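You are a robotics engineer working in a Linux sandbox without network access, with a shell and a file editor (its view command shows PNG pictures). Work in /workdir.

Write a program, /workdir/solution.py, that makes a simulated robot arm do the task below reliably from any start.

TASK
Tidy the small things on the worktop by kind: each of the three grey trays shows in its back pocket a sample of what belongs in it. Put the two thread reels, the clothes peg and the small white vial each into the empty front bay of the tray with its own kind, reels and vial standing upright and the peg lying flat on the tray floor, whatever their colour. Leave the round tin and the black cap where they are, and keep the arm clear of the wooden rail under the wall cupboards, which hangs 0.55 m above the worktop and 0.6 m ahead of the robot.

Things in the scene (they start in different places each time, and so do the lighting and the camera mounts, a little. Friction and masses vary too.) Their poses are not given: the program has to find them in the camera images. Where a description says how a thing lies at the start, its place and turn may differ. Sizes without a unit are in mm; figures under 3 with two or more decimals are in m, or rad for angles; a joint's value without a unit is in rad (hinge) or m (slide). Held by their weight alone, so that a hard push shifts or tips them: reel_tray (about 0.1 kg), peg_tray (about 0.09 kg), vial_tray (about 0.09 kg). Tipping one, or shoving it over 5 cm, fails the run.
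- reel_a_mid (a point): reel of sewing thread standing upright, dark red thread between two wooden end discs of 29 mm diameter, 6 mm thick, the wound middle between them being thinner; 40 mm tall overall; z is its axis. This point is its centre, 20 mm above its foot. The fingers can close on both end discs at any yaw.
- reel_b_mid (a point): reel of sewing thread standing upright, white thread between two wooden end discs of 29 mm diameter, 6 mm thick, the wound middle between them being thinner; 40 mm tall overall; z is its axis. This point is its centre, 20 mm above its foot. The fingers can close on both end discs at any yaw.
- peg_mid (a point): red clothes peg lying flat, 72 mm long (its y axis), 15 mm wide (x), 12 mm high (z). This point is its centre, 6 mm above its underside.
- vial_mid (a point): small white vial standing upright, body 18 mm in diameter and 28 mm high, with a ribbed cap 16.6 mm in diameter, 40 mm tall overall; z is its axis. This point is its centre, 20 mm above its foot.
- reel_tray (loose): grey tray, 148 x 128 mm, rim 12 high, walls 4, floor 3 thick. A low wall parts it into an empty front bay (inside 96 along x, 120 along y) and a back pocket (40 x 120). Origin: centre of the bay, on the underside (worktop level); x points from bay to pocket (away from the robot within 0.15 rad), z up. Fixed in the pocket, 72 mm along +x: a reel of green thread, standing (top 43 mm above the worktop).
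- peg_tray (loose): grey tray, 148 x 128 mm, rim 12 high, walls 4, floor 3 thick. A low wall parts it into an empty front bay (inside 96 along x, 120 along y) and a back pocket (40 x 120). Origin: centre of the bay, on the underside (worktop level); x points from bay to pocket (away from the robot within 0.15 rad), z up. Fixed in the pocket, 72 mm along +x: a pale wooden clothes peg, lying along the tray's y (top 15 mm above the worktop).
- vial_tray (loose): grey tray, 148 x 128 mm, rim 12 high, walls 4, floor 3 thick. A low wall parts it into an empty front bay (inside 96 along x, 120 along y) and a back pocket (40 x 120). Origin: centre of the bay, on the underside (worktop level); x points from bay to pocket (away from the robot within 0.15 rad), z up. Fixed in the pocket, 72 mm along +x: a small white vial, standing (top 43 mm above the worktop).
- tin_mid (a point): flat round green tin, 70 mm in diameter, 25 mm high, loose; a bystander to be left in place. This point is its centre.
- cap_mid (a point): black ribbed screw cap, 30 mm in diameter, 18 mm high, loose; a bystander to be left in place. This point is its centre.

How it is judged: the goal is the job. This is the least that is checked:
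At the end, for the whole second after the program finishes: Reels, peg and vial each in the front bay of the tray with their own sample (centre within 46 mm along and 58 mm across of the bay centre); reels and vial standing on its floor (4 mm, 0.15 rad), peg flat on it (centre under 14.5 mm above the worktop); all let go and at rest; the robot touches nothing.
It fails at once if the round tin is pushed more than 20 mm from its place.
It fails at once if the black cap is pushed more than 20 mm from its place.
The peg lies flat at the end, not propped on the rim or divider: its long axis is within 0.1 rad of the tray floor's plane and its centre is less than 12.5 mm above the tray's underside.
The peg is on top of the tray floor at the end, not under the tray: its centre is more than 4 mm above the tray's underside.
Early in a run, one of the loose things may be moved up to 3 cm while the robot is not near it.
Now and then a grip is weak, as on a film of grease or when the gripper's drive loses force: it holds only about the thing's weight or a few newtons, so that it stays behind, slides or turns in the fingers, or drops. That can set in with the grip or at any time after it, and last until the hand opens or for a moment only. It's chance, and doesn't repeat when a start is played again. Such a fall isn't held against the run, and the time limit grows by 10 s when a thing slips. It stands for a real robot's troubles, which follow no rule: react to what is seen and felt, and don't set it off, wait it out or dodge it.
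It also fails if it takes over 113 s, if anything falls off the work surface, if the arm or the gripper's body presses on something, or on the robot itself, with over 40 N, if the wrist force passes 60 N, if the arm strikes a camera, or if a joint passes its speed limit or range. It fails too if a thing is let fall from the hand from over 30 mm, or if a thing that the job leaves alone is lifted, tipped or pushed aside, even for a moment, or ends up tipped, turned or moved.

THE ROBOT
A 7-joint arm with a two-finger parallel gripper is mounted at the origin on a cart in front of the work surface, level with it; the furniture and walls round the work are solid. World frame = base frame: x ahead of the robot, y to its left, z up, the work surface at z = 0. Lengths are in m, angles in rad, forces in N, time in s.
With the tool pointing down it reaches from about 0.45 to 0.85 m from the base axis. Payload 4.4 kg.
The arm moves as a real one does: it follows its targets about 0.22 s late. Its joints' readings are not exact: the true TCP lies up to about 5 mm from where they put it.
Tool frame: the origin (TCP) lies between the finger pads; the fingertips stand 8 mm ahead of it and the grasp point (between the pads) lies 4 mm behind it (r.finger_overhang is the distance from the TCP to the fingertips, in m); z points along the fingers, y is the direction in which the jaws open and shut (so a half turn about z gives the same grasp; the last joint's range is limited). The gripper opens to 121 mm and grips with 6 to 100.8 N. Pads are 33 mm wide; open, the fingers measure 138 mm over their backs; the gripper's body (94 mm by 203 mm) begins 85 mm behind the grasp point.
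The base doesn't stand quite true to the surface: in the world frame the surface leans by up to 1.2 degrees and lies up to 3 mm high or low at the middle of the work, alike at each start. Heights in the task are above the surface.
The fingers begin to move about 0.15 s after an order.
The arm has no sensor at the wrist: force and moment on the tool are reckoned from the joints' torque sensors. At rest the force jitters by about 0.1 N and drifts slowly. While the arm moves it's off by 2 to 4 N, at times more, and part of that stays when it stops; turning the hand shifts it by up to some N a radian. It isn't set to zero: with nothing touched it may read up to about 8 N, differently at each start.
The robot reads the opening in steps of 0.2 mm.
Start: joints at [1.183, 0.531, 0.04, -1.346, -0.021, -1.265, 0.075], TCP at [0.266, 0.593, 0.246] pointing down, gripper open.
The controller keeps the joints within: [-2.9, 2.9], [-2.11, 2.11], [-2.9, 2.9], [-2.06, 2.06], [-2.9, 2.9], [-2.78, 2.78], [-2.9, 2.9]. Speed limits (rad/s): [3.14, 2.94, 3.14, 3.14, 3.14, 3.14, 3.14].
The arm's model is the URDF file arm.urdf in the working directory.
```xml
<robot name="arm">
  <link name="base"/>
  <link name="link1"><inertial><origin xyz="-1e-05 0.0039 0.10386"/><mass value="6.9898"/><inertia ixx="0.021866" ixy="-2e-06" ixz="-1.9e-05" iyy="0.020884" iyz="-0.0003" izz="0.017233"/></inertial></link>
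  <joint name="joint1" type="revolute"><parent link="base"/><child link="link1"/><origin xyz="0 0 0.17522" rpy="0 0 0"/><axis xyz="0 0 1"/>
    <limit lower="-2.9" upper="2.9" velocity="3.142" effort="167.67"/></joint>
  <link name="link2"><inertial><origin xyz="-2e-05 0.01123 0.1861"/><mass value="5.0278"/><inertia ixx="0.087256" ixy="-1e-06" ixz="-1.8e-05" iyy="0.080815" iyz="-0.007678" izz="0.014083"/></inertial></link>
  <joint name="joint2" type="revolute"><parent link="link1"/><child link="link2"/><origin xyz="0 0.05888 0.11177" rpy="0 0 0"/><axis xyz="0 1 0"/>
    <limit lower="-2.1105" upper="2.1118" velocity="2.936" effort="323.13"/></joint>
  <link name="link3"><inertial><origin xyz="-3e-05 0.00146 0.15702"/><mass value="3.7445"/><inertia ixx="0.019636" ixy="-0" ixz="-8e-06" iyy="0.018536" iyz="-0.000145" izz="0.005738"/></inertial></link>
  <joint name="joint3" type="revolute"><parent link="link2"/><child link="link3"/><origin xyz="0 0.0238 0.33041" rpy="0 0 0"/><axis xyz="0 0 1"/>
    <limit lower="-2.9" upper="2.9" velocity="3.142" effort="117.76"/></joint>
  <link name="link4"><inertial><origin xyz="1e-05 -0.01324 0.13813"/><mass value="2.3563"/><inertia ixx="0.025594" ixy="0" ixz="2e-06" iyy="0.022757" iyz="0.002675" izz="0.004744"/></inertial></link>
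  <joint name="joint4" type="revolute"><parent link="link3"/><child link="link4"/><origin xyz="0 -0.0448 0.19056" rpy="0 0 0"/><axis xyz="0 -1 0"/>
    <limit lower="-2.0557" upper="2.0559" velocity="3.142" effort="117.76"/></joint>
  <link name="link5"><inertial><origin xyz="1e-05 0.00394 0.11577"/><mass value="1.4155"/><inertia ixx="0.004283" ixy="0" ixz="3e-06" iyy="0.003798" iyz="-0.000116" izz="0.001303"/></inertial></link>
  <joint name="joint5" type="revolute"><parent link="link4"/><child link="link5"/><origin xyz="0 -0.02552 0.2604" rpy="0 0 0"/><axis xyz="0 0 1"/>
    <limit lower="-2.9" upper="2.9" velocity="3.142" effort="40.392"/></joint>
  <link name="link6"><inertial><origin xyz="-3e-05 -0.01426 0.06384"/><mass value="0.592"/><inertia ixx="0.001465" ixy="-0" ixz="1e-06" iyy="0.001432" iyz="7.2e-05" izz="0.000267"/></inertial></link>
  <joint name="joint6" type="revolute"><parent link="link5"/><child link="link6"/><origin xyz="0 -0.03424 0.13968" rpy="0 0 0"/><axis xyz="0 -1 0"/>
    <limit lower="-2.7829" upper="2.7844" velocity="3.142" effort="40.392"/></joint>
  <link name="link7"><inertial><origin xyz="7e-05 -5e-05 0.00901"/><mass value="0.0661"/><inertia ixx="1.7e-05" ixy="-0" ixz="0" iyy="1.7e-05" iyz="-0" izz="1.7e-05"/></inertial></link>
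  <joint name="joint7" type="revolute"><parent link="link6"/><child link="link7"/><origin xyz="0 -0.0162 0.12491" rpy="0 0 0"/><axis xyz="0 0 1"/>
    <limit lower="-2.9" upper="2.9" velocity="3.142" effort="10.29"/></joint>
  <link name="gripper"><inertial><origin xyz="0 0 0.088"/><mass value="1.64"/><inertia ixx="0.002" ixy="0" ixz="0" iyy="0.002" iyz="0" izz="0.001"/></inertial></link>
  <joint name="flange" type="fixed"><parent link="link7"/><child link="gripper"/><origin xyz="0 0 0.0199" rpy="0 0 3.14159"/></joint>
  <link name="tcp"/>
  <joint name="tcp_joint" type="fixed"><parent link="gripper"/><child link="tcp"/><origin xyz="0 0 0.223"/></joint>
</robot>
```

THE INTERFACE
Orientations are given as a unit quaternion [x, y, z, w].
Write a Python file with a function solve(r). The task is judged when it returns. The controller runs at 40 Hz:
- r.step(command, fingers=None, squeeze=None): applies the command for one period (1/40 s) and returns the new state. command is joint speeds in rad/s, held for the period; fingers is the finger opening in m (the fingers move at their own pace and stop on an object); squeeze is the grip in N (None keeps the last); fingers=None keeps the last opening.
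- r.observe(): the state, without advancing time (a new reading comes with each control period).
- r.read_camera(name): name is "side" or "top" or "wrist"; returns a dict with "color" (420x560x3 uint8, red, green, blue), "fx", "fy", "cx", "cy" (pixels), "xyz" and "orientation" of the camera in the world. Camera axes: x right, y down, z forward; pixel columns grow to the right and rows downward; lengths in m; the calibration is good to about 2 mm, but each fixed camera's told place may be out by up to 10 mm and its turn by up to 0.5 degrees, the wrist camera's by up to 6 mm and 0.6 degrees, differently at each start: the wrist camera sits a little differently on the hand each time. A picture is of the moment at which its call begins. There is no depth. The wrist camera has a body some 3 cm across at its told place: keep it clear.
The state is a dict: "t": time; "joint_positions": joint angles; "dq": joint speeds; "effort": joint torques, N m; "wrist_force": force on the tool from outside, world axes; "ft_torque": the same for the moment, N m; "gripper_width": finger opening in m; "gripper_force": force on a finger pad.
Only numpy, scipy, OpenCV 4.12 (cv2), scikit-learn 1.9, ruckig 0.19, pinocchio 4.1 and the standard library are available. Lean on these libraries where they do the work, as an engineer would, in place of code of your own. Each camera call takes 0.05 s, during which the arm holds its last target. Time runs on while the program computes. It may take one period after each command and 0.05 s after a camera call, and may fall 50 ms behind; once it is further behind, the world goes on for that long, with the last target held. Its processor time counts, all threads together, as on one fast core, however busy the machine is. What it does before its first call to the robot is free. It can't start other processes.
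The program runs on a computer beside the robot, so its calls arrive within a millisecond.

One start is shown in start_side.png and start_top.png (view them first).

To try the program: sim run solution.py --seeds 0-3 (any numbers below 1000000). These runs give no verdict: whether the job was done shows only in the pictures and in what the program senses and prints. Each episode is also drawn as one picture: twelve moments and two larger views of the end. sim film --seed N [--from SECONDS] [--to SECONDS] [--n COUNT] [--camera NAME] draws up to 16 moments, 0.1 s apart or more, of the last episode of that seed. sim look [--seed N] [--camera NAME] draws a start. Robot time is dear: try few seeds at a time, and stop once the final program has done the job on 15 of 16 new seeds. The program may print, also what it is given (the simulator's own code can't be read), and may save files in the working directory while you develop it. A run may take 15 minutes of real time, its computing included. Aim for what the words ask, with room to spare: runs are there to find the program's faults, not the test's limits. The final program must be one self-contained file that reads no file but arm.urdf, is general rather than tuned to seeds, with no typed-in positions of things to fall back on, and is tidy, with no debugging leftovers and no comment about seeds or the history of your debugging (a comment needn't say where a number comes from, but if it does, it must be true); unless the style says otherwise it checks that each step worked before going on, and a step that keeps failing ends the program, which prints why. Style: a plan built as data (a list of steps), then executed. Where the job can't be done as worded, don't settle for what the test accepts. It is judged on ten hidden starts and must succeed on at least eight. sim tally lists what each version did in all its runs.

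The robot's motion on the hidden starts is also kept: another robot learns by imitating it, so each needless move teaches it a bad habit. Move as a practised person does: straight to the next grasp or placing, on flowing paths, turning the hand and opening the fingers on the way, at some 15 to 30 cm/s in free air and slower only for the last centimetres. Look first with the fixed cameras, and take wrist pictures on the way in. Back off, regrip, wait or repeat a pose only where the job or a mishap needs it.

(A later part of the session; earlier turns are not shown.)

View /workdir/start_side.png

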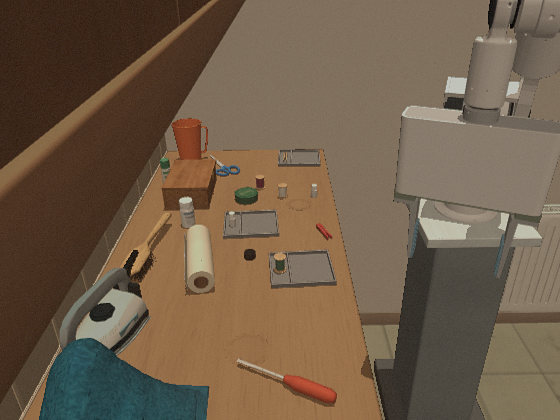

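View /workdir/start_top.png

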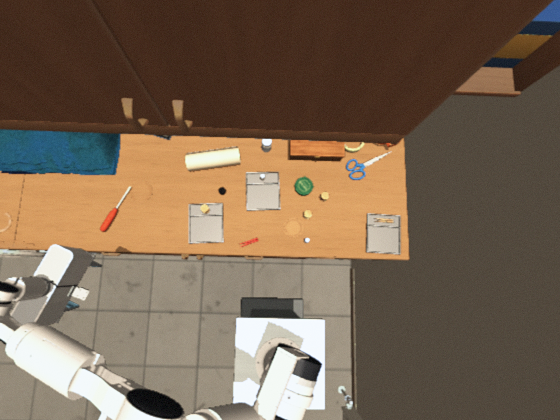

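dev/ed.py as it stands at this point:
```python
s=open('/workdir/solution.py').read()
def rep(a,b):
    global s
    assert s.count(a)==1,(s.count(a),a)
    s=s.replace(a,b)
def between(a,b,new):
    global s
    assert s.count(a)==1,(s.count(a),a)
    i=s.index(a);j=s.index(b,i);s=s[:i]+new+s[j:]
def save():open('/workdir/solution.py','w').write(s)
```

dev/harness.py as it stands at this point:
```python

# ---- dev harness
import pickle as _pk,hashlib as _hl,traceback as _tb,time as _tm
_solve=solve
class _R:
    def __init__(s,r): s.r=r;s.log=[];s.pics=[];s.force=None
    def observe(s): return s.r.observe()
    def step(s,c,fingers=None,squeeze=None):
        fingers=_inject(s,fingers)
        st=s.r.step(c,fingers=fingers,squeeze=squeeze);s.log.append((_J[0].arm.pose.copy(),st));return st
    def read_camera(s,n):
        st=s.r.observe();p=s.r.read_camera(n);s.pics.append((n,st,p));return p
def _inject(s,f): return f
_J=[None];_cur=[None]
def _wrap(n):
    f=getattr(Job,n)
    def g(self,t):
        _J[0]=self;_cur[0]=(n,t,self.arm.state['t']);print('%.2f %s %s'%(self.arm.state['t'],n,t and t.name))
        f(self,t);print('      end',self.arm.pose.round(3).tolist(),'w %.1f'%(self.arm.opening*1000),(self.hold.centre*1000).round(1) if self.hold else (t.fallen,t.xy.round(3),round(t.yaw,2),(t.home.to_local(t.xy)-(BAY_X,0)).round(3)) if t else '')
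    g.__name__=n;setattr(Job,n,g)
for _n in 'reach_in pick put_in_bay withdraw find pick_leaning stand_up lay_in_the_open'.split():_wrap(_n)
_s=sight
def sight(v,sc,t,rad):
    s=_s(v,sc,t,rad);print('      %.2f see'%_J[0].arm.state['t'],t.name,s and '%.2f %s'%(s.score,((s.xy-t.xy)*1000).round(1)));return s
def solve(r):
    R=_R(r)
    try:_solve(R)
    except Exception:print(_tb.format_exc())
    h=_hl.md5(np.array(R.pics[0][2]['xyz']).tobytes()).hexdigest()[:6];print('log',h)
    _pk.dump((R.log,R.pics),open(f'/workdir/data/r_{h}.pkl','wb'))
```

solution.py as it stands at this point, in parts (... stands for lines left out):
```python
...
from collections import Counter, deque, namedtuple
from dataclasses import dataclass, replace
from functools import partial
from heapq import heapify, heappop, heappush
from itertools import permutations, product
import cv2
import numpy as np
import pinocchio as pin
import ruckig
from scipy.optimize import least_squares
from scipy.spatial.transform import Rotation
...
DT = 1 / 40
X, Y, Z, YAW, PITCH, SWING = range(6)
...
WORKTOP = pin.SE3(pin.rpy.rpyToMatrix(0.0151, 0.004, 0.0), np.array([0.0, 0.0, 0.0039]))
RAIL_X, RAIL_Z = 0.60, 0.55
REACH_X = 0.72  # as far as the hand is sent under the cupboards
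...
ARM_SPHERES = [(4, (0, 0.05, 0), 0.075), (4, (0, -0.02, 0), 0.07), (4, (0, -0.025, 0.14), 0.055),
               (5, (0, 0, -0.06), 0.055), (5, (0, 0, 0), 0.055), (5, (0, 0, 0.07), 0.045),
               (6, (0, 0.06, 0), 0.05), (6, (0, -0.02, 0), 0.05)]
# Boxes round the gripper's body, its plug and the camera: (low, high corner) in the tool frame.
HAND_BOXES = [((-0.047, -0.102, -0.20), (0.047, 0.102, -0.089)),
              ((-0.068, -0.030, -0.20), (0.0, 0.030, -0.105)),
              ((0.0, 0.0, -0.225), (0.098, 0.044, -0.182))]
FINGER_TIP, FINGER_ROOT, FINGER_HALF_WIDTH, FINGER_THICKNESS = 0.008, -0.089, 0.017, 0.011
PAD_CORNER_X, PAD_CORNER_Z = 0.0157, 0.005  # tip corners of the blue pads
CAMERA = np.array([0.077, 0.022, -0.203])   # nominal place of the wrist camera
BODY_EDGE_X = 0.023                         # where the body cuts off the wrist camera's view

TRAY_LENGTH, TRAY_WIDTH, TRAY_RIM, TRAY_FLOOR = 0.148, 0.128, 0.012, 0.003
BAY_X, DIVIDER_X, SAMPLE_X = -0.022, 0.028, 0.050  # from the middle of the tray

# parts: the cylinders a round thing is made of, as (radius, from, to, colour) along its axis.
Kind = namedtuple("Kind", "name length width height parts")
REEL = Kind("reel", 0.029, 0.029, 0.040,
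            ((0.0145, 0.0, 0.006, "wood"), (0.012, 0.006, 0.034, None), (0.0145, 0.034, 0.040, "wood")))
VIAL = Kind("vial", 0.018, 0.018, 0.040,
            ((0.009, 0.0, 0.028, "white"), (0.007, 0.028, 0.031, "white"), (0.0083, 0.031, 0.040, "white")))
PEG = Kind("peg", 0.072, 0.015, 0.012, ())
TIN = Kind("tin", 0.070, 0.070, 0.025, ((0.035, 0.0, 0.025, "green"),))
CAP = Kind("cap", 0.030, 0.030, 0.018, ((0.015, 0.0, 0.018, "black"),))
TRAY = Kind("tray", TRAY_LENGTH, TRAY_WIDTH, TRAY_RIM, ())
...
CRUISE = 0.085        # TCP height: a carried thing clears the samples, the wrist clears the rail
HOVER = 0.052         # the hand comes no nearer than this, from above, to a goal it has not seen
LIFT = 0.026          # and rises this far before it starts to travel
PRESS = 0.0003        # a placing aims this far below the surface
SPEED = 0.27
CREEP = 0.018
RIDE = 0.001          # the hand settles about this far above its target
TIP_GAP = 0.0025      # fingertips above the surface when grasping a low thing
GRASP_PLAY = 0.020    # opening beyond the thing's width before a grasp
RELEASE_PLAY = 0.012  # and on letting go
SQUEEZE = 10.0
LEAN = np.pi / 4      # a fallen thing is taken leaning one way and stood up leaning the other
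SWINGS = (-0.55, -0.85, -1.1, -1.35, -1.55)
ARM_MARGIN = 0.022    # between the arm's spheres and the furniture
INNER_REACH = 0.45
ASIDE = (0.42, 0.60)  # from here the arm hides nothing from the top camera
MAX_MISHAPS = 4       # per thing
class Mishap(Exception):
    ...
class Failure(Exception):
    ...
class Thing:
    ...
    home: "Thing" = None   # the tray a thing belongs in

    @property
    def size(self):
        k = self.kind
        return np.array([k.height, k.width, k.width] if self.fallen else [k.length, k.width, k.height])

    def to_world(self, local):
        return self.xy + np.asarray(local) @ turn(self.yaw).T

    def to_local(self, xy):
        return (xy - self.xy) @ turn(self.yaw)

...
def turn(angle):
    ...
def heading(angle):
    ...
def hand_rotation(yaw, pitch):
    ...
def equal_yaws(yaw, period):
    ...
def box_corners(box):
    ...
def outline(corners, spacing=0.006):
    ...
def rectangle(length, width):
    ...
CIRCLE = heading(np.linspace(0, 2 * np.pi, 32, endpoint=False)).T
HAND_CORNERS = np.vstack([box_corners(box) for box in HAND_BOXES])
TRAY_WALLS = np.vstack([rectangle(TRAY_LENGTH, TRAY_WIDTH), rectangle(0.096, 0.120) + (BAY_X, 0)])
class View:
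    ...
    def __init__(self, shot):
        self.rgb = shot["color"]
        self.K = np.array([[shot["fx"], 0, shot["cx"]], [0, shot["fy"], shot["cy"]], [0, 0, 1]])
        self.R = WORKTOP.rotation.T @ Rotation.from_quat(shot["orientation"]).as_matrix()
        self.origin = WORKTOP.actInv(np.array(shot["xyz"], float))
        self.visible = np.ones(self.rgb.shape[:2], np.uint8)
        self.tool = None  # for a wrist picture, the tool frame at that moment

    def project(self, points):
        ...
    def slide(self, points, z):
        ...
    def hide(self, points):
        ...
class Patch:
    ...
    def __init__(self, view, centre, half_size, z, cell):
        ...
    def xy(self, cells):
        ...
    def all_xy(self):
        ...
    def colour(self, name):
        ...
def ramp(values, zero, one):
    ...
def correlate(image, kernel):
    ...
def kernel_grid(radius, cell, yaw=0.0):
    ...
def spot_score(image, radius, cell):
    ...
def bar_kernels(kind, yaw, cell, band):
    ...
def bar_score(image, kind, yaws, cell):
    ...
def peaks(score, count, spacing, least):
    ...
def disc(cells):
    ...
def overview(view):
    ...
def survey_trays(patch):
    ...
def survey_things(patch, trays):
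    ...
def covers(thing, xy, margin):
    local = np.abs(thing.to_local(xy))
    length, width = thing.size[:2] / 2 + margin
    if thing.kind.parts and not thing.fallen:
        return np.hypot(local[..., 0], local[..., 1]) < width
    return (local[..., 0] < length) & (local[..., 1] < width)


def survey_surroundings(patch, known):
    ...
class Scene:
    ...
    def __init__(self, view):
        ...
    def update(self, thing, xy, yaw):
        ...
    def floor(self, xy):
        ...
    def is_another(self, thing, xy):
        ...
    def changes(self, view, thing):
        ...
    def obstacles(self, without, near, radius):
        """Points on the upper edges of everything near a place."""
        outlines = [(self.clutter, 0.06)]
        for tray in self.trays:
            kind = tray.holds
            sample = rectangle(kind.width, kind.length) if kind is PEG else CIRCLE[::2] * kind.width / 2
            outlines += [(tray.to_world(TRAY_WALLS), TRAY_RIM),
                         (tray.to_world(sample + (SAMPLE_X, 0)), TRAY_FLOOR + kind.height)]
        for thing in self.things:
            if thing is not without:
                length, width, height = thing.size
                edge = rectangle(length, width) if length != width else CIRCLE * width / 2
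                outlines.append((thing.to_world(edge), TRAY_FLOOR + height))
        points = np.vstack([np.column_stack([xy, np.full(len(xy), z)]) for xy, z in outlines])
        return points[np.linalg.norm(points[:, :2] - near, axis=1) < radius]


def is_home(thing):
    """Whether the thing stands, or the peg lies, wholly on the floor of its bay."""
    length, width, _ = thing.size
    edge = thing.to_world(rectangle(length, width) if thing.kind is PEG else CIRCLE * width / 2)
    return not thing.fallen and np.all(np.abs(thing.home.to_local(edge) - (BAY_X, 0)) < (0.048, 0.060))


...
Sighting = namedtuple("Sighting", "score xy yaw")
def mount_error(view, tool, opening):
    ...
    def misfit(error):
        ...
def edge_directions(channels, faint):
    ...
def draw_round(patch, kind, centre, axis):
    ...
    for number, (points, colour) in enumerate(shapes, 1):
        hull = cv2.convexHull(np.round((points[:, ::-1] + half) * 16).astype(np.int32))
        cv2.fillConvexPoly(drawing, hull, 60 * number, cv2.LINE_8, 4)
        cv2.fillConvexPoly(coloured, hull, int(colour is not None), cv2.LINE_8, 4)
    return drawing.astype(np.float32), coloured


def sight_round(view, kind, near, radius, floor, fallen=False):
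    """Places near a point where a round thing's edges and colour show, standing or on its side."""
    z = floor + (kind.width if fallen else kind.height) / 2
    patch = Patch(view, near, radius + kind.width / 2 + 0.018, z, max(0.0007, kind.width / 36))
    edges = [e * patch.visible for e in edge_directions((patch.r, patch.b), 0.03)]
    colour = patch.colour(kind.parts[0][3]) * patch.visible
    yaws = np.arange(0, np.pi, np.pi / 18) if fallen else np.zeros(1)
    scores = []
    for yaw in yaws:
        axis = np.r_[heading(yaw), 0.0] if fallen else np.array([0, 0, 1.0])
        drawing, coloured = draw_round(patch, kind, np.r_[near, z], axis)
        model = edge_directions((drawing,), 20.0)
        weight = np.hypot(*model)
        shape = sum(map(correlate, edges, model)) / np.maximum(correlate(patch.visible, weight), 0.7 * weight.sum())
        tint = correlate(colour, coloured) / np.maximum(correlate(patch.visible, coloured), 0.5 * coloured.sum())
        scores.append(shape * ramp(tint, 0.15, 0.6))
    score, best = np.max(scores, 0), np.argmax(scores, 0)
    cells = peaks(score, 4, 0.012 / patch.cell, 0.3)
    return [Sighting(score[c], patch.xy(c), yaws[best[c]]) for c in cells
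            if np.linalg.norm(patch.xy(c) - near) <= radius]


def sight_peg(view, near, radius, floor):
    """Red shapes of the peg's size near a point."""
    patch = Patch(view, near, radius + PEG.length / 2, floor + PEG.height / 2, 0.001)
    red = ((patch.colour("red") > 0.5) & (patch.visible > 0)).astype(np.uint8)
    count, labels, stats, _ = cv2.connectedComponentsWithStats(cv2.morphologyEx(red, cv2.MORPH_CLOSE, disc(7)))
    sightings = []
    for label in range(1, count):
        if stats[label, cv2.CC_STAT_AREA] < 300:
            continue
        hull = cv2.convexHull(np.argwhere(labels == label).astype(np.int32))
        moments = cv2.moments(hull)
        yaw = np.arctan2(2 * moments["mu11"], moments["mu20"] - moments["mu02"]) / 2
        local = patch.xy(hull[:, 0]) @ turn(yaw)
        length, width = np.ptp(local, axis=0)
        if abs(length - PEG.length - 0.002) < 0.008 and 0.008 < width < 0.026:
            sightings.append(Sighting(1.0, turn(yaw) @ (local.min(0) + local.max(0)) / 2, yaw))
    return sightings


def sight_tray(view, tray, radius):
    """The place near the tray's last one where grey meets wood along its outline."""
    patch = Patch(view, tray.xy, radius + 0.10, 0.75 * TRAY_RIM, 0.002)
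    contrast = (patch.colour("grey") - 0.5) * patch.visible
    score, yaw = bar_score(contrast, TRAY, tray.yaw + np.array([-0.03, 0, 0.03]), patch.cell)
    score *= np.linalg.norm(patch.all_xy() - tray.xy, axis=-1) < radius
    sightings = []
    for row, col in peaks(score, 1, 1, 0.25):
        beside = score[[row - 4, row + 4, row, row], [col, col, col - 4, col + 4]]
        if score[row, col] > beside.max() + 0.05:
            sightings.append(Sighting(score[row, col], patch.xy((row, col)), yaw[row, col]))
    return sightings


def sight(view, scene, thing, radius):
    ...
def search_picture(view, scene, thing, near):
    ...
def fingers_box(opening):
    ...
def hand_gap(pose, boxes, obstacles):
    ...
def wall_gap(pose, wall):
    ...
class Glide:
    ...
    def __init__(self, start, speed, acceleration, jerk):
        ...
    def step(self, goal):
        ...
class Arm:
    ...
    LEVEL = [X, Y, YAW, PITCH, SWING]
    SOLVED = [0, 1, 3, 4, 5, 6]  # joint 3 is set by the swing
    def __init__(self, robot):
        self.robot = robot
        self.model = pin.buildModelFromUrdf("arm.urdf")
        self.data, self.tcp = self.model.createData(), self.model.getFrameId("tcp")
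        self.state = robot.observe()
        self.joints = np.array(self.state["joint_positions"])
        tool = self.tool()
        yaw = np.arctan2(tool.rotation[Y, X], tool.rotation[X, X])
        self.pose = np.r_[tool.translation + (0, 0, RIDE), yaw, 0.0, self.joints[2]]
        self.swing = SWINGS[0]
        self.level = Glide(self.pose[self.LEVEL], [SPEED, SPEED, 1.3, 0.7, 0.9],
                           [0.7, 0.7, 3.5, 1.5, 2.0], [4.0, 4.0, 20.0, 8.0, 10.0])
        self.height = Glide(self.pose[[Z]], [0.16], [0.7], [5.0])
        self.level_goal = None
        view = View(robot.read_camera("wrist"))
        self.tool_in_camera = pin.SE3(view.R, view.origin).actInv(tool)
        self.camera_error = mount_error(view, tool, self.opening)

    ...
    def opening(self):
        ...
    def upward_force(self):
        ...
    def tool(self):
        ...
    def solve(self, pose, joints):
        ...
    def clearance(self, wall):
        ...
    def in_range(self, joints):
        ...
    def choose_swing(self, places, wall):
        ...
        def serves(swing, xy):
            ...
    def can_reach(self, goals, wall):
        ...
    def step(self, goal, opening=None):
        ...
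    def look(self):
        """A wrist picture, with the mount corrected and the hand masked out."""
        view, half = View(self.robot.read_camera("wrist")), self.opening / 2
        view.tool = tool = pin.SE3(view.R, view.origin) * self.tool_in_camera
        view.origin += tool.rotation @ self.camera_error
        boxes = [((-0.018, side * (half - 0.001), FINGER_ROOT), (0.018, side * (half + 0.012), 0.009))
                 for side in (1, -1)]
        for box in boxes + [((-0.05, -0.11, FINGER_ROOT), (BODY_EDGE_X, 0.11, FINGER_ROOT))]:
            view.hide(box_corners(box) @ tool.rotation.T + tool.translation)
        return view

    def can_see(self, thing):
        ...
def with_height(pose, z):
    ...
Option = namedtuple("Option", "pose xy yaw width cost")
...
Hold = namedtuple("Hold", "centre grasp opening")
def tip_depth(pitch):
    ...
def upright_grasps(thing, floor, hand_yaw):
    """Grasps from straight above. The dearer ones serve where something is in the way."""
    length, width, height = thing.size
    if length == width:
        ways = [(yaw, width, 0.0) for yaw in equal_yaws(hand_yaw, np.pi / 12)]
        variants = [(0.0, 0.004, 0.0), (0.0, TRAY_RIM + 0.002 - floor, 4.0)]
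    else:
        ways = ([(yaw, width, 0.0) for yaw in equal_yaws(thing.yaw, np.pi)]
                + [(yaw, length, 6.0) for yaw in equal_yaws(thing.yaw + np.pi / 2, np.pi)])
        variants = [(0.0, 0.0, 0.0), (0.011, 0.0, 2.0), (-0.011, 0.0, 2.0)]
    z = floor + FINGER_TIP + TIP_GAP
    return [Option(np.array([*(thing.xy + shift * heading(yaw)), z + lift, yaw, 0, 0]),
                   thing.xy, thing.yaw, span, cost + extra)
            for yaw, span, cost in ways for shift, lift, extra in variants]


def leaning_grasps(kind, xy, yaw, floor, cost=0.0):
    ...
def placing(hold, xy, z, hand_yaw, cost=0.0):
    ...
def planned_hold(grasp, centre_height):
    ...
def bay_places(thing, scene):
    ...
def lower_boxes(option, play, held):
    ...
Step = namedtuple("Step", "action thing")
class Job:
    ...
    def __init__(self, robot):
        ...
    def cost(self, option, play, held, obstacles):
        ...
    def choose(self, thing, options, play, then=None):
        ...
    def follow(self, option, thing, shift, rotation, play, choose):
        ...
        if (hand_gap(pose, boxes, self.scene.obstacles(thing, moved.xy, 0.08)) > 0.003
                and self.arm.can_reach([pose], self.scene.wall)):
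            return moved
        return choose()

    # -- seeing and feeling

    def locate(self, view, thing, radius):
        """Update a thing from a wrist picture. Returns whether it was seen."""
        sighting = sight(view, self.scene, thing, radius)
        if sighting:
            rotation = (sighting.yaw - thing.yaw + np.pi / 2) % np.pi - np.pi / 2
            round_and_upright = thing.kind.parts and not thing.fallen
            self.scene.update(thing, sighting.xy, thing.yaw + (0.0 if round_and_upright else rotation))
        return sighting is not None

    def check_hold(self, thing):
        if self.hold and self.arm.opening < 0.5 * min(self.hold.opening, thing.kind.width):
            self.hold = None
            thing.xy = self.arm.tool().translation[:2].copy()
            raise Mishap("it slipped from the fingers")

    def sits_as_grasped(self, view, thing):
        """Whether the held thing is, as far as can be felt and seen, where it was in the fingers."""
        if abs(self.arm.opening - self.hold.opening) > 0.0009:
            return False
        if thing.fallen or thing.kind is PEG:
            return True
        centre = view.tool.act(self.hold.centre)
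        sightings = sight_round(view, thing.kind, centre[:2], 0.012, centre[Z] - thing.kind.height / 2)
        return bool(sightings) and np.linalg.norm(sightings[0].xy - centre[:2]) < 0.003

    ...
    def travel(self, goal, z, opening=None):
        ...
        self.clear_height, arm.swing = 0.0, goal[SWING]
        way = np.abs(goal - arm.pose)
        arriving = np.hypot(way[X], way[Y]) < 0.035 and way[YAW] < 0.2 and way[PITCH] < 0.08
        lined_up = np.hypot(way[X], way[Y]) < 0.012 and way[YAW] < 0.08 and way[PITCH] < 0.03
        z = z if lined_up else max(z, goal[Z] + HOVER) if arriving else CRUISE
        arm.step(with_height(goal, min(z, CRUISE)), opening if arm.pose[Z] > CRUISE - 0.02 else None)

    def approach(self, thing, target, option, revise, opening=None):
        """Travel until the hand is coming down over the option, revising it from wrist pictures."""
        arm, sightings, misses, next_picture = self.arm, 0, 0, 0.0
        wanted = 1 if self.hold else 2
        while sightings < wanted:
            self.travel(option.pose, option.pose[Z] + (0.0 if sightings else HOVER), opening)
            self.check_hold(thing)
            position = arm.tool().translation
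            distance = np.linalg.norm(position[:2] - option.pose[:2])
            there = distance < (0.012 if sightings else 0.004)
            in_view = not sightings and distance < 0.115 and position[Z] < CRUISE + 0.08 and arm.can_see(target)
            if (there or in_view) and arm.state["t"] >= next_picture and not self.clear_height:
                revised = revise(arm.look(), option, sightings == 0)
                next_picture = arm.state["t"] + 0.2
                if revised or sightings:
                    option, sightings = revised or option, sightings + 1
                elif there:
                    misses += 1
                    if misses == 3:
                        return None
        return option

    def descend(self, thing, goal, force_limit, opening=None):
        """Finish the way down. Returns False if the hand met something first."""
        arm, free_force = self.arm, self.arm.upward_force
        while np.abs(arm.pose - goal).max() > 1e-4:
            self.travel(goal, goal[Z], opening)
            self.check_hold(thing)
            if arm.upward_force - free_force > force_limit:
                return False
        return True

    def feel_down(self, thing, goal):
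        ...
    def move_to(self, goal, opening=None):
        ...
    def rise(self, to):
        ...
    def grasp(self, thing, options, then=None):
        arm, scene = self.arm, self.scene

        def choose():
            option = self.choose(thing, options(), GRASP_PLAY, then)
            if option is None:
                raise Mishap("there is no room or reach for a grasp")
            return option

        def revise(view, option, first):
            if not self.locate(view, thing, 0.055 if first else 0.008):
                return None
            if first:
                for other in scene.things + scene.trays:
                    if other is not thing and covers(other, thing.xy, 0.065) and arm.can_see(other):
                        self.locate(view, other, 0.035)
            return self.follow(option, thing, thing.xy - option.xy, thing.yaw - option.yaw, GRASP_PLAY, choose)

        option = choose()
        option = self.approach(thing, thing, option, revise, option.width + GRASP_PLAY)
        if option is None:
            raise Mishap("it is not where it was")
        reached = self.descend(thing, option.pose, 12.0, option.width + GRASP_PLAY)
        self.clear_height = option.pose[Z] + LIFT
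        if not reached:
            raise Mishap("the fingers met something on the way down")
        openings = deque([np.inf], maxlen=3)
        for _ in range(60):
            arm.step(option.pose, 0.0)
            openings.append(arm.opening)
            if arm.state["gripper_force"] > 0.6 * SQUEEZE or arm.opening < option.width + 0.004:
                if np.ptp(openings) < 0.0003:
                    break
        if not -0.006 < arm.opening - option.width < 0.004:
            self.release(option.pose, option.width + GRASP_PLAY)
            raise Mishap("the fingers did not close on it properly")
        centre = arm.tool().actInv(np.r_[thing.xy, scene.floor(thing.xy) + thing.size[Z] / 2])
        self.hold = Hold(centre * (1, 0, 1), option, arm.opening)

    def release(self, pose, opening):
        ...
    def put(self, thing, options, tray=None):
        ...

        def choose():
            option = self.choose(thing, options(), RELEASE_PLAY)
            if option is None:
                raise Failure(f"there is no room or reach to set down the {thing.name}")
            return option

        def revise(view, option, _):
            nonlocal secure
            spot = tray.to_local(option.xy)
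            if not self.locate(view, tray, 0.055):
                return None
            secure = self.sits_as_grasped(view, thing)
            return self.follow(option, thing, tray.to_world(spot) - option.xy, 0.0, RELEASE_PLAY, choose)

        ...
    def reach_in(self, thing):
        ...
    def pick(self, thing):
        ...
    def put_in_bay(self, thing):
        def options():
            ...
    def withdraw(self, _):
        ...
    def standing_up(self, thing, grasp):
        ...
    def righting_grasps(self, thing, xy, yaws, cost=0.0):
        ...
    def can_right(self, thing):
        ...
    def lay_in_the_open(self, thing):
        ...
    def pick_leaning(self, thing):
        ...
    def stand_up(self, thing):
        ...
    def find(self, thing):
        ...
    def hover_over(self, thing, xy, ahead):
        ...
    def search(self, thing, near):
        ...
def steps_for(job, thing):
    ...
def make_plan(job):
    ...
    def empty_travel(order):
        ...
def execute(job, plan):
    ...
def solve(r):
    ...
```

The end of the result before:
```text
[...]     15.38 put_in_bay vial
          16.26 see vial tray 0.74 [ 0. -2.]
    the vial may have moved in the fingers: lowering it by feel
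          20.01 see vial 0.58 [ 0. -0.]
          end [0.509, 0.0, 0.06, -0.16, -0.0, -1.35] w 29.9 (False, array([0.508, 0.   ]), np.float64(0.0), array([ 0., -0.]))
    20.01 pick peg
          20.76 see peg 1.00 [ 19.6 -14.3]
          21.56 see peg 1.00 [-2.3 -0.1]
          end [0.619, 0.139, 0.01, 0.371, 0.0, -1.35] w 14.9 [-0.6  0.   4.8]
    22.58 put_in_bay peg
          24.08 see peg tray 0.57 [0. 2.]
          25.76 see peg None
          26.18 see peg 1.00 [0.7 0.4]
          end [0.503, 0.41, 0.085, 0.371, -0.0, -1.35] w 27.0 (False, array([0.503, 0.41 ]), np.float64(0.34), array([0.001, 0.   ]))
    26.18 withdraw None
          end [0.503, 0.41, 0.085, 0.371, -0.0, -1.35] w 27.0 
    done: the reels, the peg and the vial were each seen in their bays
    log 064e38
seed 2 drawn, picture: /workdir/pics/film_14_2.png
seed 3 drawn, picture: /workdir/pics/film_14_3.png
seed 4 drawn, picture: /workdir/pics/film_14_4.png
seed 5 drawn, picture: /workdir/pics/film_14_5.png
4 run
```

```bash
cd /workdir; cat > dev/replay.py <<'E'
import sys,pickle;sys.path.insert(0,'.')
from solution import *
class Rep:
    def __init__(s,h): s.log,s.pics=pickle.load(open(f'data/r_{h}.pkl','rb'));s.i=1
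    def observe(s):return s.pics[s.i][1]
    def read_camera(s,n):return s.pics[0 if n=='top' else s.i][2]
def views(h):
    r=Rep(h);j=Job(r)
    for r.i in range(2,len(r.pics)):
        if r.pics[r.i][0]=='wrist':
            j.arm.state=r.observe();yield j,j.arm.state,j.arm.look()
E
python3 - <<'E'
import sys;sys.path.insert(0,'dev')
from replay import *
I=[]
for h in '80dfb9 201e0f c39ed2 064e38'.split():
    for j,s,v in views(h):
        w=s['gripper_width']
        if s['gripper_force']>5 and w>.017:
            k=REEL if w>.02 else VIAL;c=v.tool.act(np.array([-.0006,0,-.0052]))
            S=sight_round(v,k,c[:2],.012,c[2]-.02)
            print(h,round(s['t'],2),k.name,((j.arm.tool().translation-v.tool.translation)*1000).round(1),[(round(float(x.score),2),(v.tool.rotation[:2,:2].T@(x.xy-c[:2])*1000).round(1)) for x in S])
            im=v.rgb[...,::-1].copy()
            for p in v.project(np.c_[c[:2]+CIRCLE*k.parts[-1][0],np.full(32,c[2]+.02)]):im[int(p[1]+.5),int(p[0]+.5)]=(0,255,0)
            im[v.visible==0]//=2
            I.append(cv2.resize(im[200:340,170:330],None,fx=3,fy=3))
cv2.imwrite('pics/w.png',np.vstack([np.hstack(I[i:i+4]) for i in(0,4,8)]))
E
```

View /workdir/pics/w.png

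```text
80dfb9 10.62 vial [0. 0. 0.] []
80dfb9 18.67 reel [0. 0. 0.] [(0.31, array([-1. , -0.6]))]
80dfb9 25.99 reel [0. 0. 0.] []
201e0f 4.76 reel [ 0. -0.  0.] []
201e0f 18.21 reel [ 0. -0. -0.] []
201e0f 26.98 vial [ 0. -0.  0.] []
c39ed2 11.58 vial [ 0. -0. -0.] []
c39ed2 19.88 reel [ 0. -0. -0.] []
c39ed2 26.93 reel [ 0.  0. -0.] [(0.31, array([-0.8,  0.1]))]
064e38 6.03 reel [ 0. -0.  0.] [(0.33, array([-1.1,  0.2]))]
064e38 11.48 reel [ 0.  0. -0.] [(0.31, array([0., 0.]))]
064e38 16.26 vial [-0.  0. -0.] []
```

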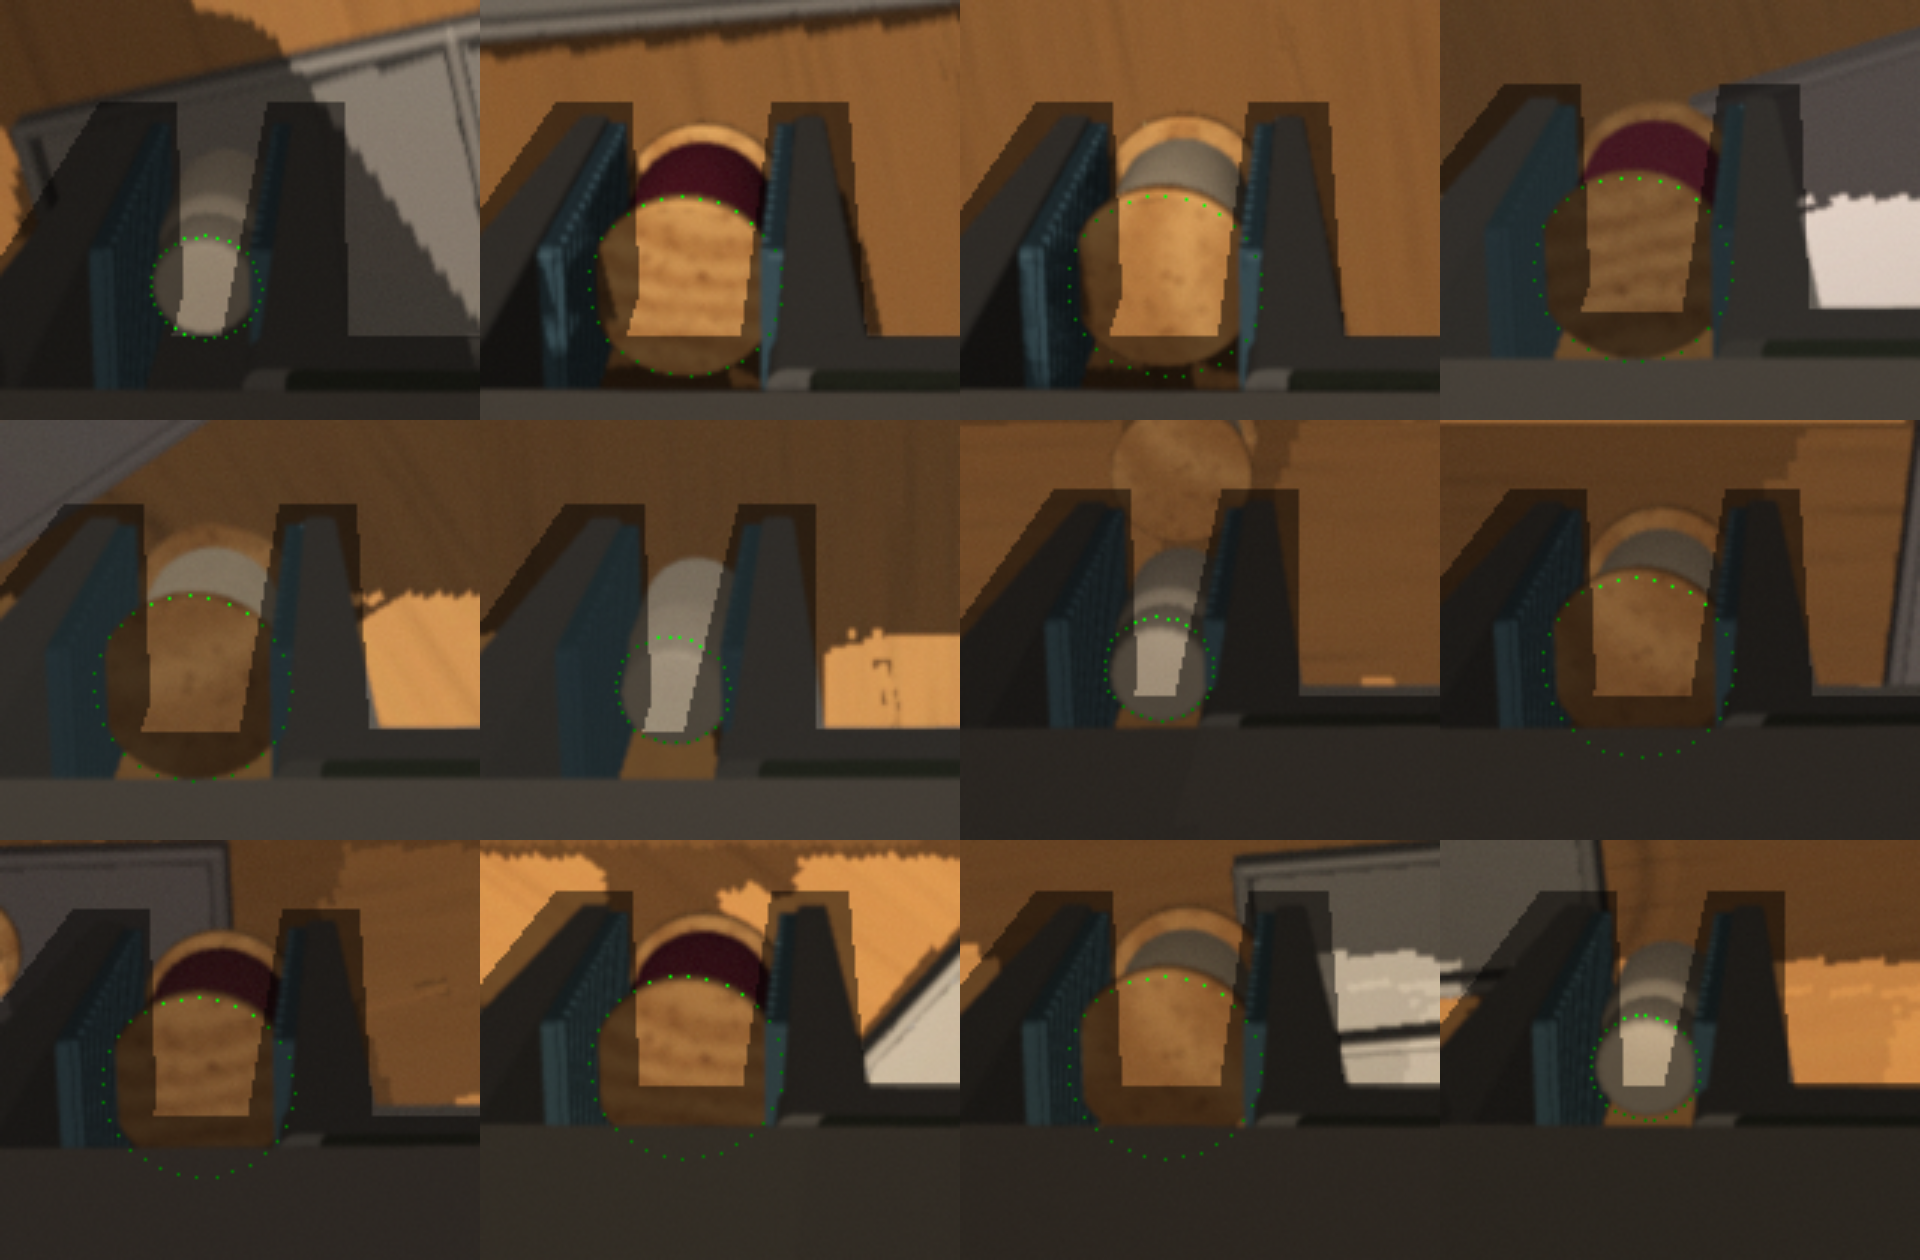

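```bash
cd /workdir; python3 - <<'E'
import sys;sys.path.insert(0,'dev')
from ed import *
rep('''        view = View(robot.read_camera("wrist"))
        self.tool_in_camera = pin.SE3(view.R, view.origin).actInv(tool)
        self.camera_error = mount_error(view, tool, self.opening)
''','''        self.camera_error = mount_error(View(robot.read_camera("wrist")), tool, self.opening)
''')
rep('''        view, half = View(self.robot.read_camera("wrist")), self.opening / 2
        view.tool = tool = pin.SE3(view.R, view.origin) * self.tool_in_camera
''','''        self.state = self.robot.observe()
        view, tool, half = View(self.robot.read_camera("wrist")), self.tool(), self.opening / 2
''')
rep('''        self.tool = None  # for a wrist picture, the tool frame at that moment
''','')
rep("centre = view.tool.act(self.hold.centre)","centre = self.arm.tool().act(self.hold.centre)")
rep("centre[Z] - thing.kind.height / 2)\n","centre[Z] - thing.kind.height / 2, showing=0.3)\n")
rep('''floor, fallen=False):
    """Places near a point where a round thing's edges and colour show, standing or on its side."""''','''floor, fallen=False, showing=0.7):
    """Places near a point where a round thing's edges and colour show, standing or on its side.

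    The score falls off where less of its outline than the share `showing` is in view.
    """''')
rep("0.7 * weight.sum())","showing * weight.sum())")
rep("0.5 * coloured.sum())","0.3 * coloured.sum())")
rep("BODY_EDGE_X = 0.023","BODY_EDGE_X = 0.021")
between("        local = patch.xy(hull[:, 0])","    return sightings",'''        local = (patch.xy(hull[:, 0]) - view.origin[:2]) @ turn(yaw)
        (length, width), middle = np.ptp(local, axis=0), (local.min(0) + local.max(0)) / 2
        if 0.75 * PEG.length < length < 1.15 * PEG.length and 0.008 < width < 0.026:
            middle[0] += np.sign(middle[0]) * max(0.0, PEG.length - length) / 2  # the far end is hidden
            sightings.append(Sighting(1.0, view.origin[:2] + turn(yaw) @ middle, yaw))
''')
save()
E
python3 - <<'E'
import sys;sys.path.insert(0,'dev')
from replay import *
for h in '1a83d6 d9ce79 80dfb9 201e0f c39ed2 064e38'.split():
    for j,s,v in views(h):
        w=s['gripper_width']
        if s['gripper_force']>5 and w>.017:
            k=REEL if w>.02 else VIAL;c=j.arm.tool().act(np.array([-.0006,0,-.0052 if h not in('1a83d6','d9ce79') else -.0082]));o=[]
            for m in(0,1):
                if m:v.visible[:]=1
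                S=sight_round(v,k,c[:2],.012,c[2]-.02,showing=.3)
                o.append([(round(float(x.score),2),(j.arm.tool().rotation[:2,:2].T@(x.xy-c[:2])*1000).round(1).tolist()) for x in S])
            print(h,round(s['t'],2),k.name,*o)
E
```

```text
1a83d6 6.13 reel [(0.64, [-0.1, 0.8])] [(0.6, [-0.1, 0.8])]
1a83d6 19.96 reel [(0.64, [1.0, 1.3])] [(0.62, [1.0, 1.3])]
1a83d6 29.91 vial [(0.5, [0.4, 1.4])] [(0.57, [1.0, 1.2])]
d9ce79 5.29 reel [(0.64, [-0.8, 0.0])] [(0.49, [0.0, -0.0])]
d9ce79 12.92 reel [(0.63, [-0.8, 0.0]), (0.35, [8.9, 6.4])] [(0.5, [-0.0, -0.8])]
d9ce79 27.92 vial [(0.53, [0.6, 1.4])] [(0.54, [2.1, 0.1])]
80dfb9 10.62 vial [(0.71, [0.0, 0.0]), (0.31, [11.2, 4.1])] [(0.64, [0.9, 0.4])]
80dfb9 18.67 reel [(0.74, [-1.0, -0.6]), (0.32, [8.6, 5.5])] [(0.64, [-0.8, 0.2]), (0.4, [10.7, 0.1])]
80dfb9 25.99 reel [(0.64, [0.0, 0.0])] [(0.56, [1.2, -2.6])]
201e0f 4.76 reel [(0.63, [-0.0, 0.0])] [(0.62, [0.2, 0.8])]
201e0f 18.21 reel [(0.65, [-1.1, -0.2])] [(0.59, [-0.7, 0.4])]
201e0f 26.98 vial [(0.51, [-0.6, 1.4])] [(0.54, [-0.7, 0.7])]
c39ed2 11.58 vial [(0.59, [-1.4, 1.4])] [(0.59, [-0.7, 0.7])]
c39ed2 19.88 reel [(0.65, [-0.8, -0.0])] [(0.46, [0.0, 0.0])]
c39ed2 26.93 reel [(0.72, [-0.8, 0.1])] [(0.46, [-0.8, 0.1])]
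064e38 6.03 reel [(0.78, [-1.1, 0.2]), (0.36, [8.4, 6.3])] [(0.53, [-1.1, 0.2]), (0.33, [10.1, -1.5])]
064e38 11.48 reel [(0.72, [0.0, 0.0])] [(0.52, [0.1, 0.8])]
064e38 16.26 vial [(0.59, [-0.6, 0.8])] [(0.65, [0.1, 0.7])]
```

```bash
cd /workdir; python3 - <<'E'
import sys;sys.path.insert(0,'dev')
from ed import *
between('''    def approach(self''','''    def descend(self''','''    def approach(self, thing, target, option, revise, play=None):
        """Travel until the hand is coming down over the option, revising it from wrist pictures.

        One is taken as the target comes into view, and one just above it. None if it is not seen.
        """
        arm, seen, misses, next_picture = self.arm, False, 0, 0.0
        while misses < 3:
            self.travel(option.pose, option.pose[Z] + (0.0 if seen else HOVER), play and option.width + play)
            self.check_hold(thing)
            position = arm.tool().translation
            distance = np.linalg.norm(position[:2] - option.pose[:2])
            above = distance < 0.014 and abs(arm.pose[PITCH] - option.pose[PITCH]) < 0.02
            above &= abs(arm.pose[YAW] - option.pose[YAW]) < 0.05
            in_view = not seen and distance < 0.115 and position[Z] < CRUISE + 0.08 and arm.can_see(target)
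            if (above or in_view) and arm.state["t"] >= next_picture and not self.clear_height:
                revised = revise(arm.look(), option)
                next_picture = arm.state["t"] + 0.2
                if revised and above and np.linalg.norm(revised.pose[:2] - option.pose[:2]) < 0.008:
                    return revised
                option, seen = revised or option, revised is not None
                misses += above and not seen
        return None

''')
between('''        def revise(view, option, first):''','''            return self.follow(option, thing, thing.xy''','''        def revise(view, option):
            if not self.locate(view, thing, 0.055):
                return None
            for other in [other for other in neighbours if arm.can_see(other)]:
                if self.locate(view, other, 0.04, least=0.45):
                    neighbours.remove(other)
''')
rep('''        arm, scene = self.arm, self.scene

        def choose():''','''        """Take hold of the thing by the best of the options, and feel that it is between the pads."""
        arm, scene = self.arm, self.scene
        neighbours = [other for other in scene.things + scene.trays
                      if other is not thing and covers(other, thing.xy, 0.075)]

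        def choose():''')
rep("revise, option.width + GRASP_PLAY)","revise, GRASP_PLAY)")
rep("def revise(view, option, _):","def revise(view, option):")
between('''    def locate(self''','''    def check_hold''','''    def locate(self, view, thing, radius, least=0.0):
        """Update a thing from a wrist picture. Returns whether it was seen."""
        sighting = sight(view, self.scene, thing, radius)
        if sighting is None or sighting.score < least:
            return False
        rotation = (sighting.yaw - thing.yaw + np.pi / 2) % np.pi - np.pi / 2
        self.scene.update(thing, sighting.xy, thing.yaw + (0.0 if thing.is_round else rotation))
        return True

''')
rep('''    def to_world(self''','''    @property
    def is_round(self):
        """Whether it is round as seen from above."""
        return bool(self.kind.parts) and not self.fallen

    def to_world(self''')
rep("    if thing.kind.parts and not thing.fallen:","    if thing.is_round:")
rep("edge = rectangle(length, width) if length != width else CIRCLE * width / 2","edge = CIRCLE * width / 2 if thing.is_round else rectangle(length, width)")
rep("""    length, width, height = thing.size
    if length == width:""","""    length, width, _ = thing.size
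    if thing.is_round:""")
save()
E
sed -i "s/'reach_in pick/'pick/; s/ withdraw find/ find/" dev/harness.py
python3 dev/mock.py 10 13; cat solution.py dev/harness.py > trial.py; sim run trial.py --seeds 6-11 > out.txt; grep -E "^seed.*ran|peaks|None|, |done|stopped|may have|log|Error" out.txt | grep -v " end "
```

```text
10 t 21.9 dq 1.2 cpu 5 gap 6 wall 50 [1.4 0.  0.  0.  0.  0.  0.  0. ] [-1.35 -1.35 -1.35 -1.35 -1.35 -1.35 -1.35 -1.35]
11 t 25.5 dq 1.2 cpu 9 gap 10 wall 30 [ 1.1  1.1  1.1  1.4 -0.5 -0.3 -0.3 -1.6] [-1.1 -1.1 -1.1 -1.1 -1.1 -1.1 -1.1 -1.1]
12 t 23.0 dq 1.2 cpu 4 gap 5 wall 23 [ 1.1  0.   0.   0.  -0.7 -0.7 -0.7 -0.7] [-1.35 -1.35 -1.35 -1.35 -1.35 -1.35 -1.35 -1.35]
seed 6: ran (26.52 s, 0.17 s of it while the program computed)
  peaks (forces smoothed over 0.04 s; joint_speed as a share of its limit): {'wrist_N': 8.51, 'joint_speed': 0.47}
    done: the reels, the peg and the vial were each seen in their bays
    log a4c6ea
seed 7: ran (24.92 s, 0.19 s of it while the program computed)
  peaks (forces smoothed over 0.04 s; joint_speed as a share of its limit): {'wrist_N': 8.2, 'joint_speed': 0.53}
    done: the reels, the peg and the vial were each seen in their bays
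    log 1a1a9f
seed 8: ran (1.61 s, 0.18 s of it while the program computed)
  peaks (forces smoothed over 0.04 s; joint_speed as a share of its limit): {'wrist_N': 0.32, 'joint_speed': 0.03}
      File "/workdir/trial.py", line 1258, in solve
      File "/workdir/trial.py", line 1228, in solve
        execute(job, make_plan(job))
      File "/workdir/trial.py", line 1213, in execute
        action(job, thing)
      File "/workdir/trial.py", line 1090, in reach_in
        self.travel(via, CRUISE, thing.kind.width + GRASP_PLAY)
      File "/workdir/trial.py", line 933, in travel
        arm.step(with_height(goal, min(z, CRUISE)), opening if arm.pose[Z] > CRUISE - 0.02 else None)
      File "/workdir/trial.py", line 724, in step
        self.state = self.robot.step(speeds, fingers=opening, squeeze=SQUEEZE)
      File "/workdir/trial.py", line 1241, in step
        st=s.r.step(c,fingers=fingers,squeeze=squeeze);s.log.append((_J[0].arm.pose.copy(),st));return st
    AttributeError: 'NoneType' object has no attribute 'arm'
    log 5b7425
seed 9: ran (25.64 s, 0.19 s of it while the program computed)
  peaks (forces smoothed over 0.04 s; joint_speed as a share of its limit): {'wrist_N': 13.47, 'joint_speed': 0.29}
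    done: the reels, the peg and the vial were each seen in their bays
    log 316b54
seed 10: ran (26.3 s, 0.17 s of it while the program computed)
  peaks (forces smoothed over 0.04 s; joint_speed as a share of its limit): {'wrist_N': 8.81, 'joint_speed': 0.3}
    done: the reels, the peg and the vial were each seen in their bays
    log d04223
seed 11: ran (1.59 s, 0.17 s of it while the program computed)
  peaks (forces smoothed over 0.04 s; joint_speed as a share of its limit): {'wrist_N': 0.32, 'joint_speed': 0.03}
      File "/workdir/trial.py", line 1258, in solve
      File "/workdir/trial.py", line 1228, in solve
        execute(job, make_plan(job))
      File "/workdir/trial.py", line 1213, in execute
        action(job, thing)
      File "/workdir/trial.py", line 1090, in reach_in
        self.travel(via, CRUISE, thing.kind.width + GRASP_PLAY)
      File "/workdir/trial.py", line 933, in travel
        arm.step(with_height(goal, min(z, CRUISE)), opening if arm.pose[Z] > CRUISE - 0.02 else None)
      File "/workdir/trial.py", line 724, in step
        self.state = self.robot.step(speeds, fingers=opening, squeeze=SQUEEZE)
      File "/workdir/trial.py", line 1241, in step
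        st=s.r.step(c,fingers=fingers,squeeze=squeeze);s.log.append((_J[0].arm.pose.copy(),st));return st
    AttributeError: 'NoneType' object has no attribute 'arm'
    log 1c4879
seed 6 drawn, picture: /workdir/pics/film_20_6.png
seed 7 drawn, picture: /workdir/pics/film_20_7.png
seed 8 drawn, picture: /workdir/pics/film_20_8.png
seed 9 drawn, picture: /workdir/pics/film_20_9.png
seed 10 drawn, picture: /workdir/pics/film_20_10.png
seed 11 drawn, picture: /workdir/pics/film_20_11.png
```

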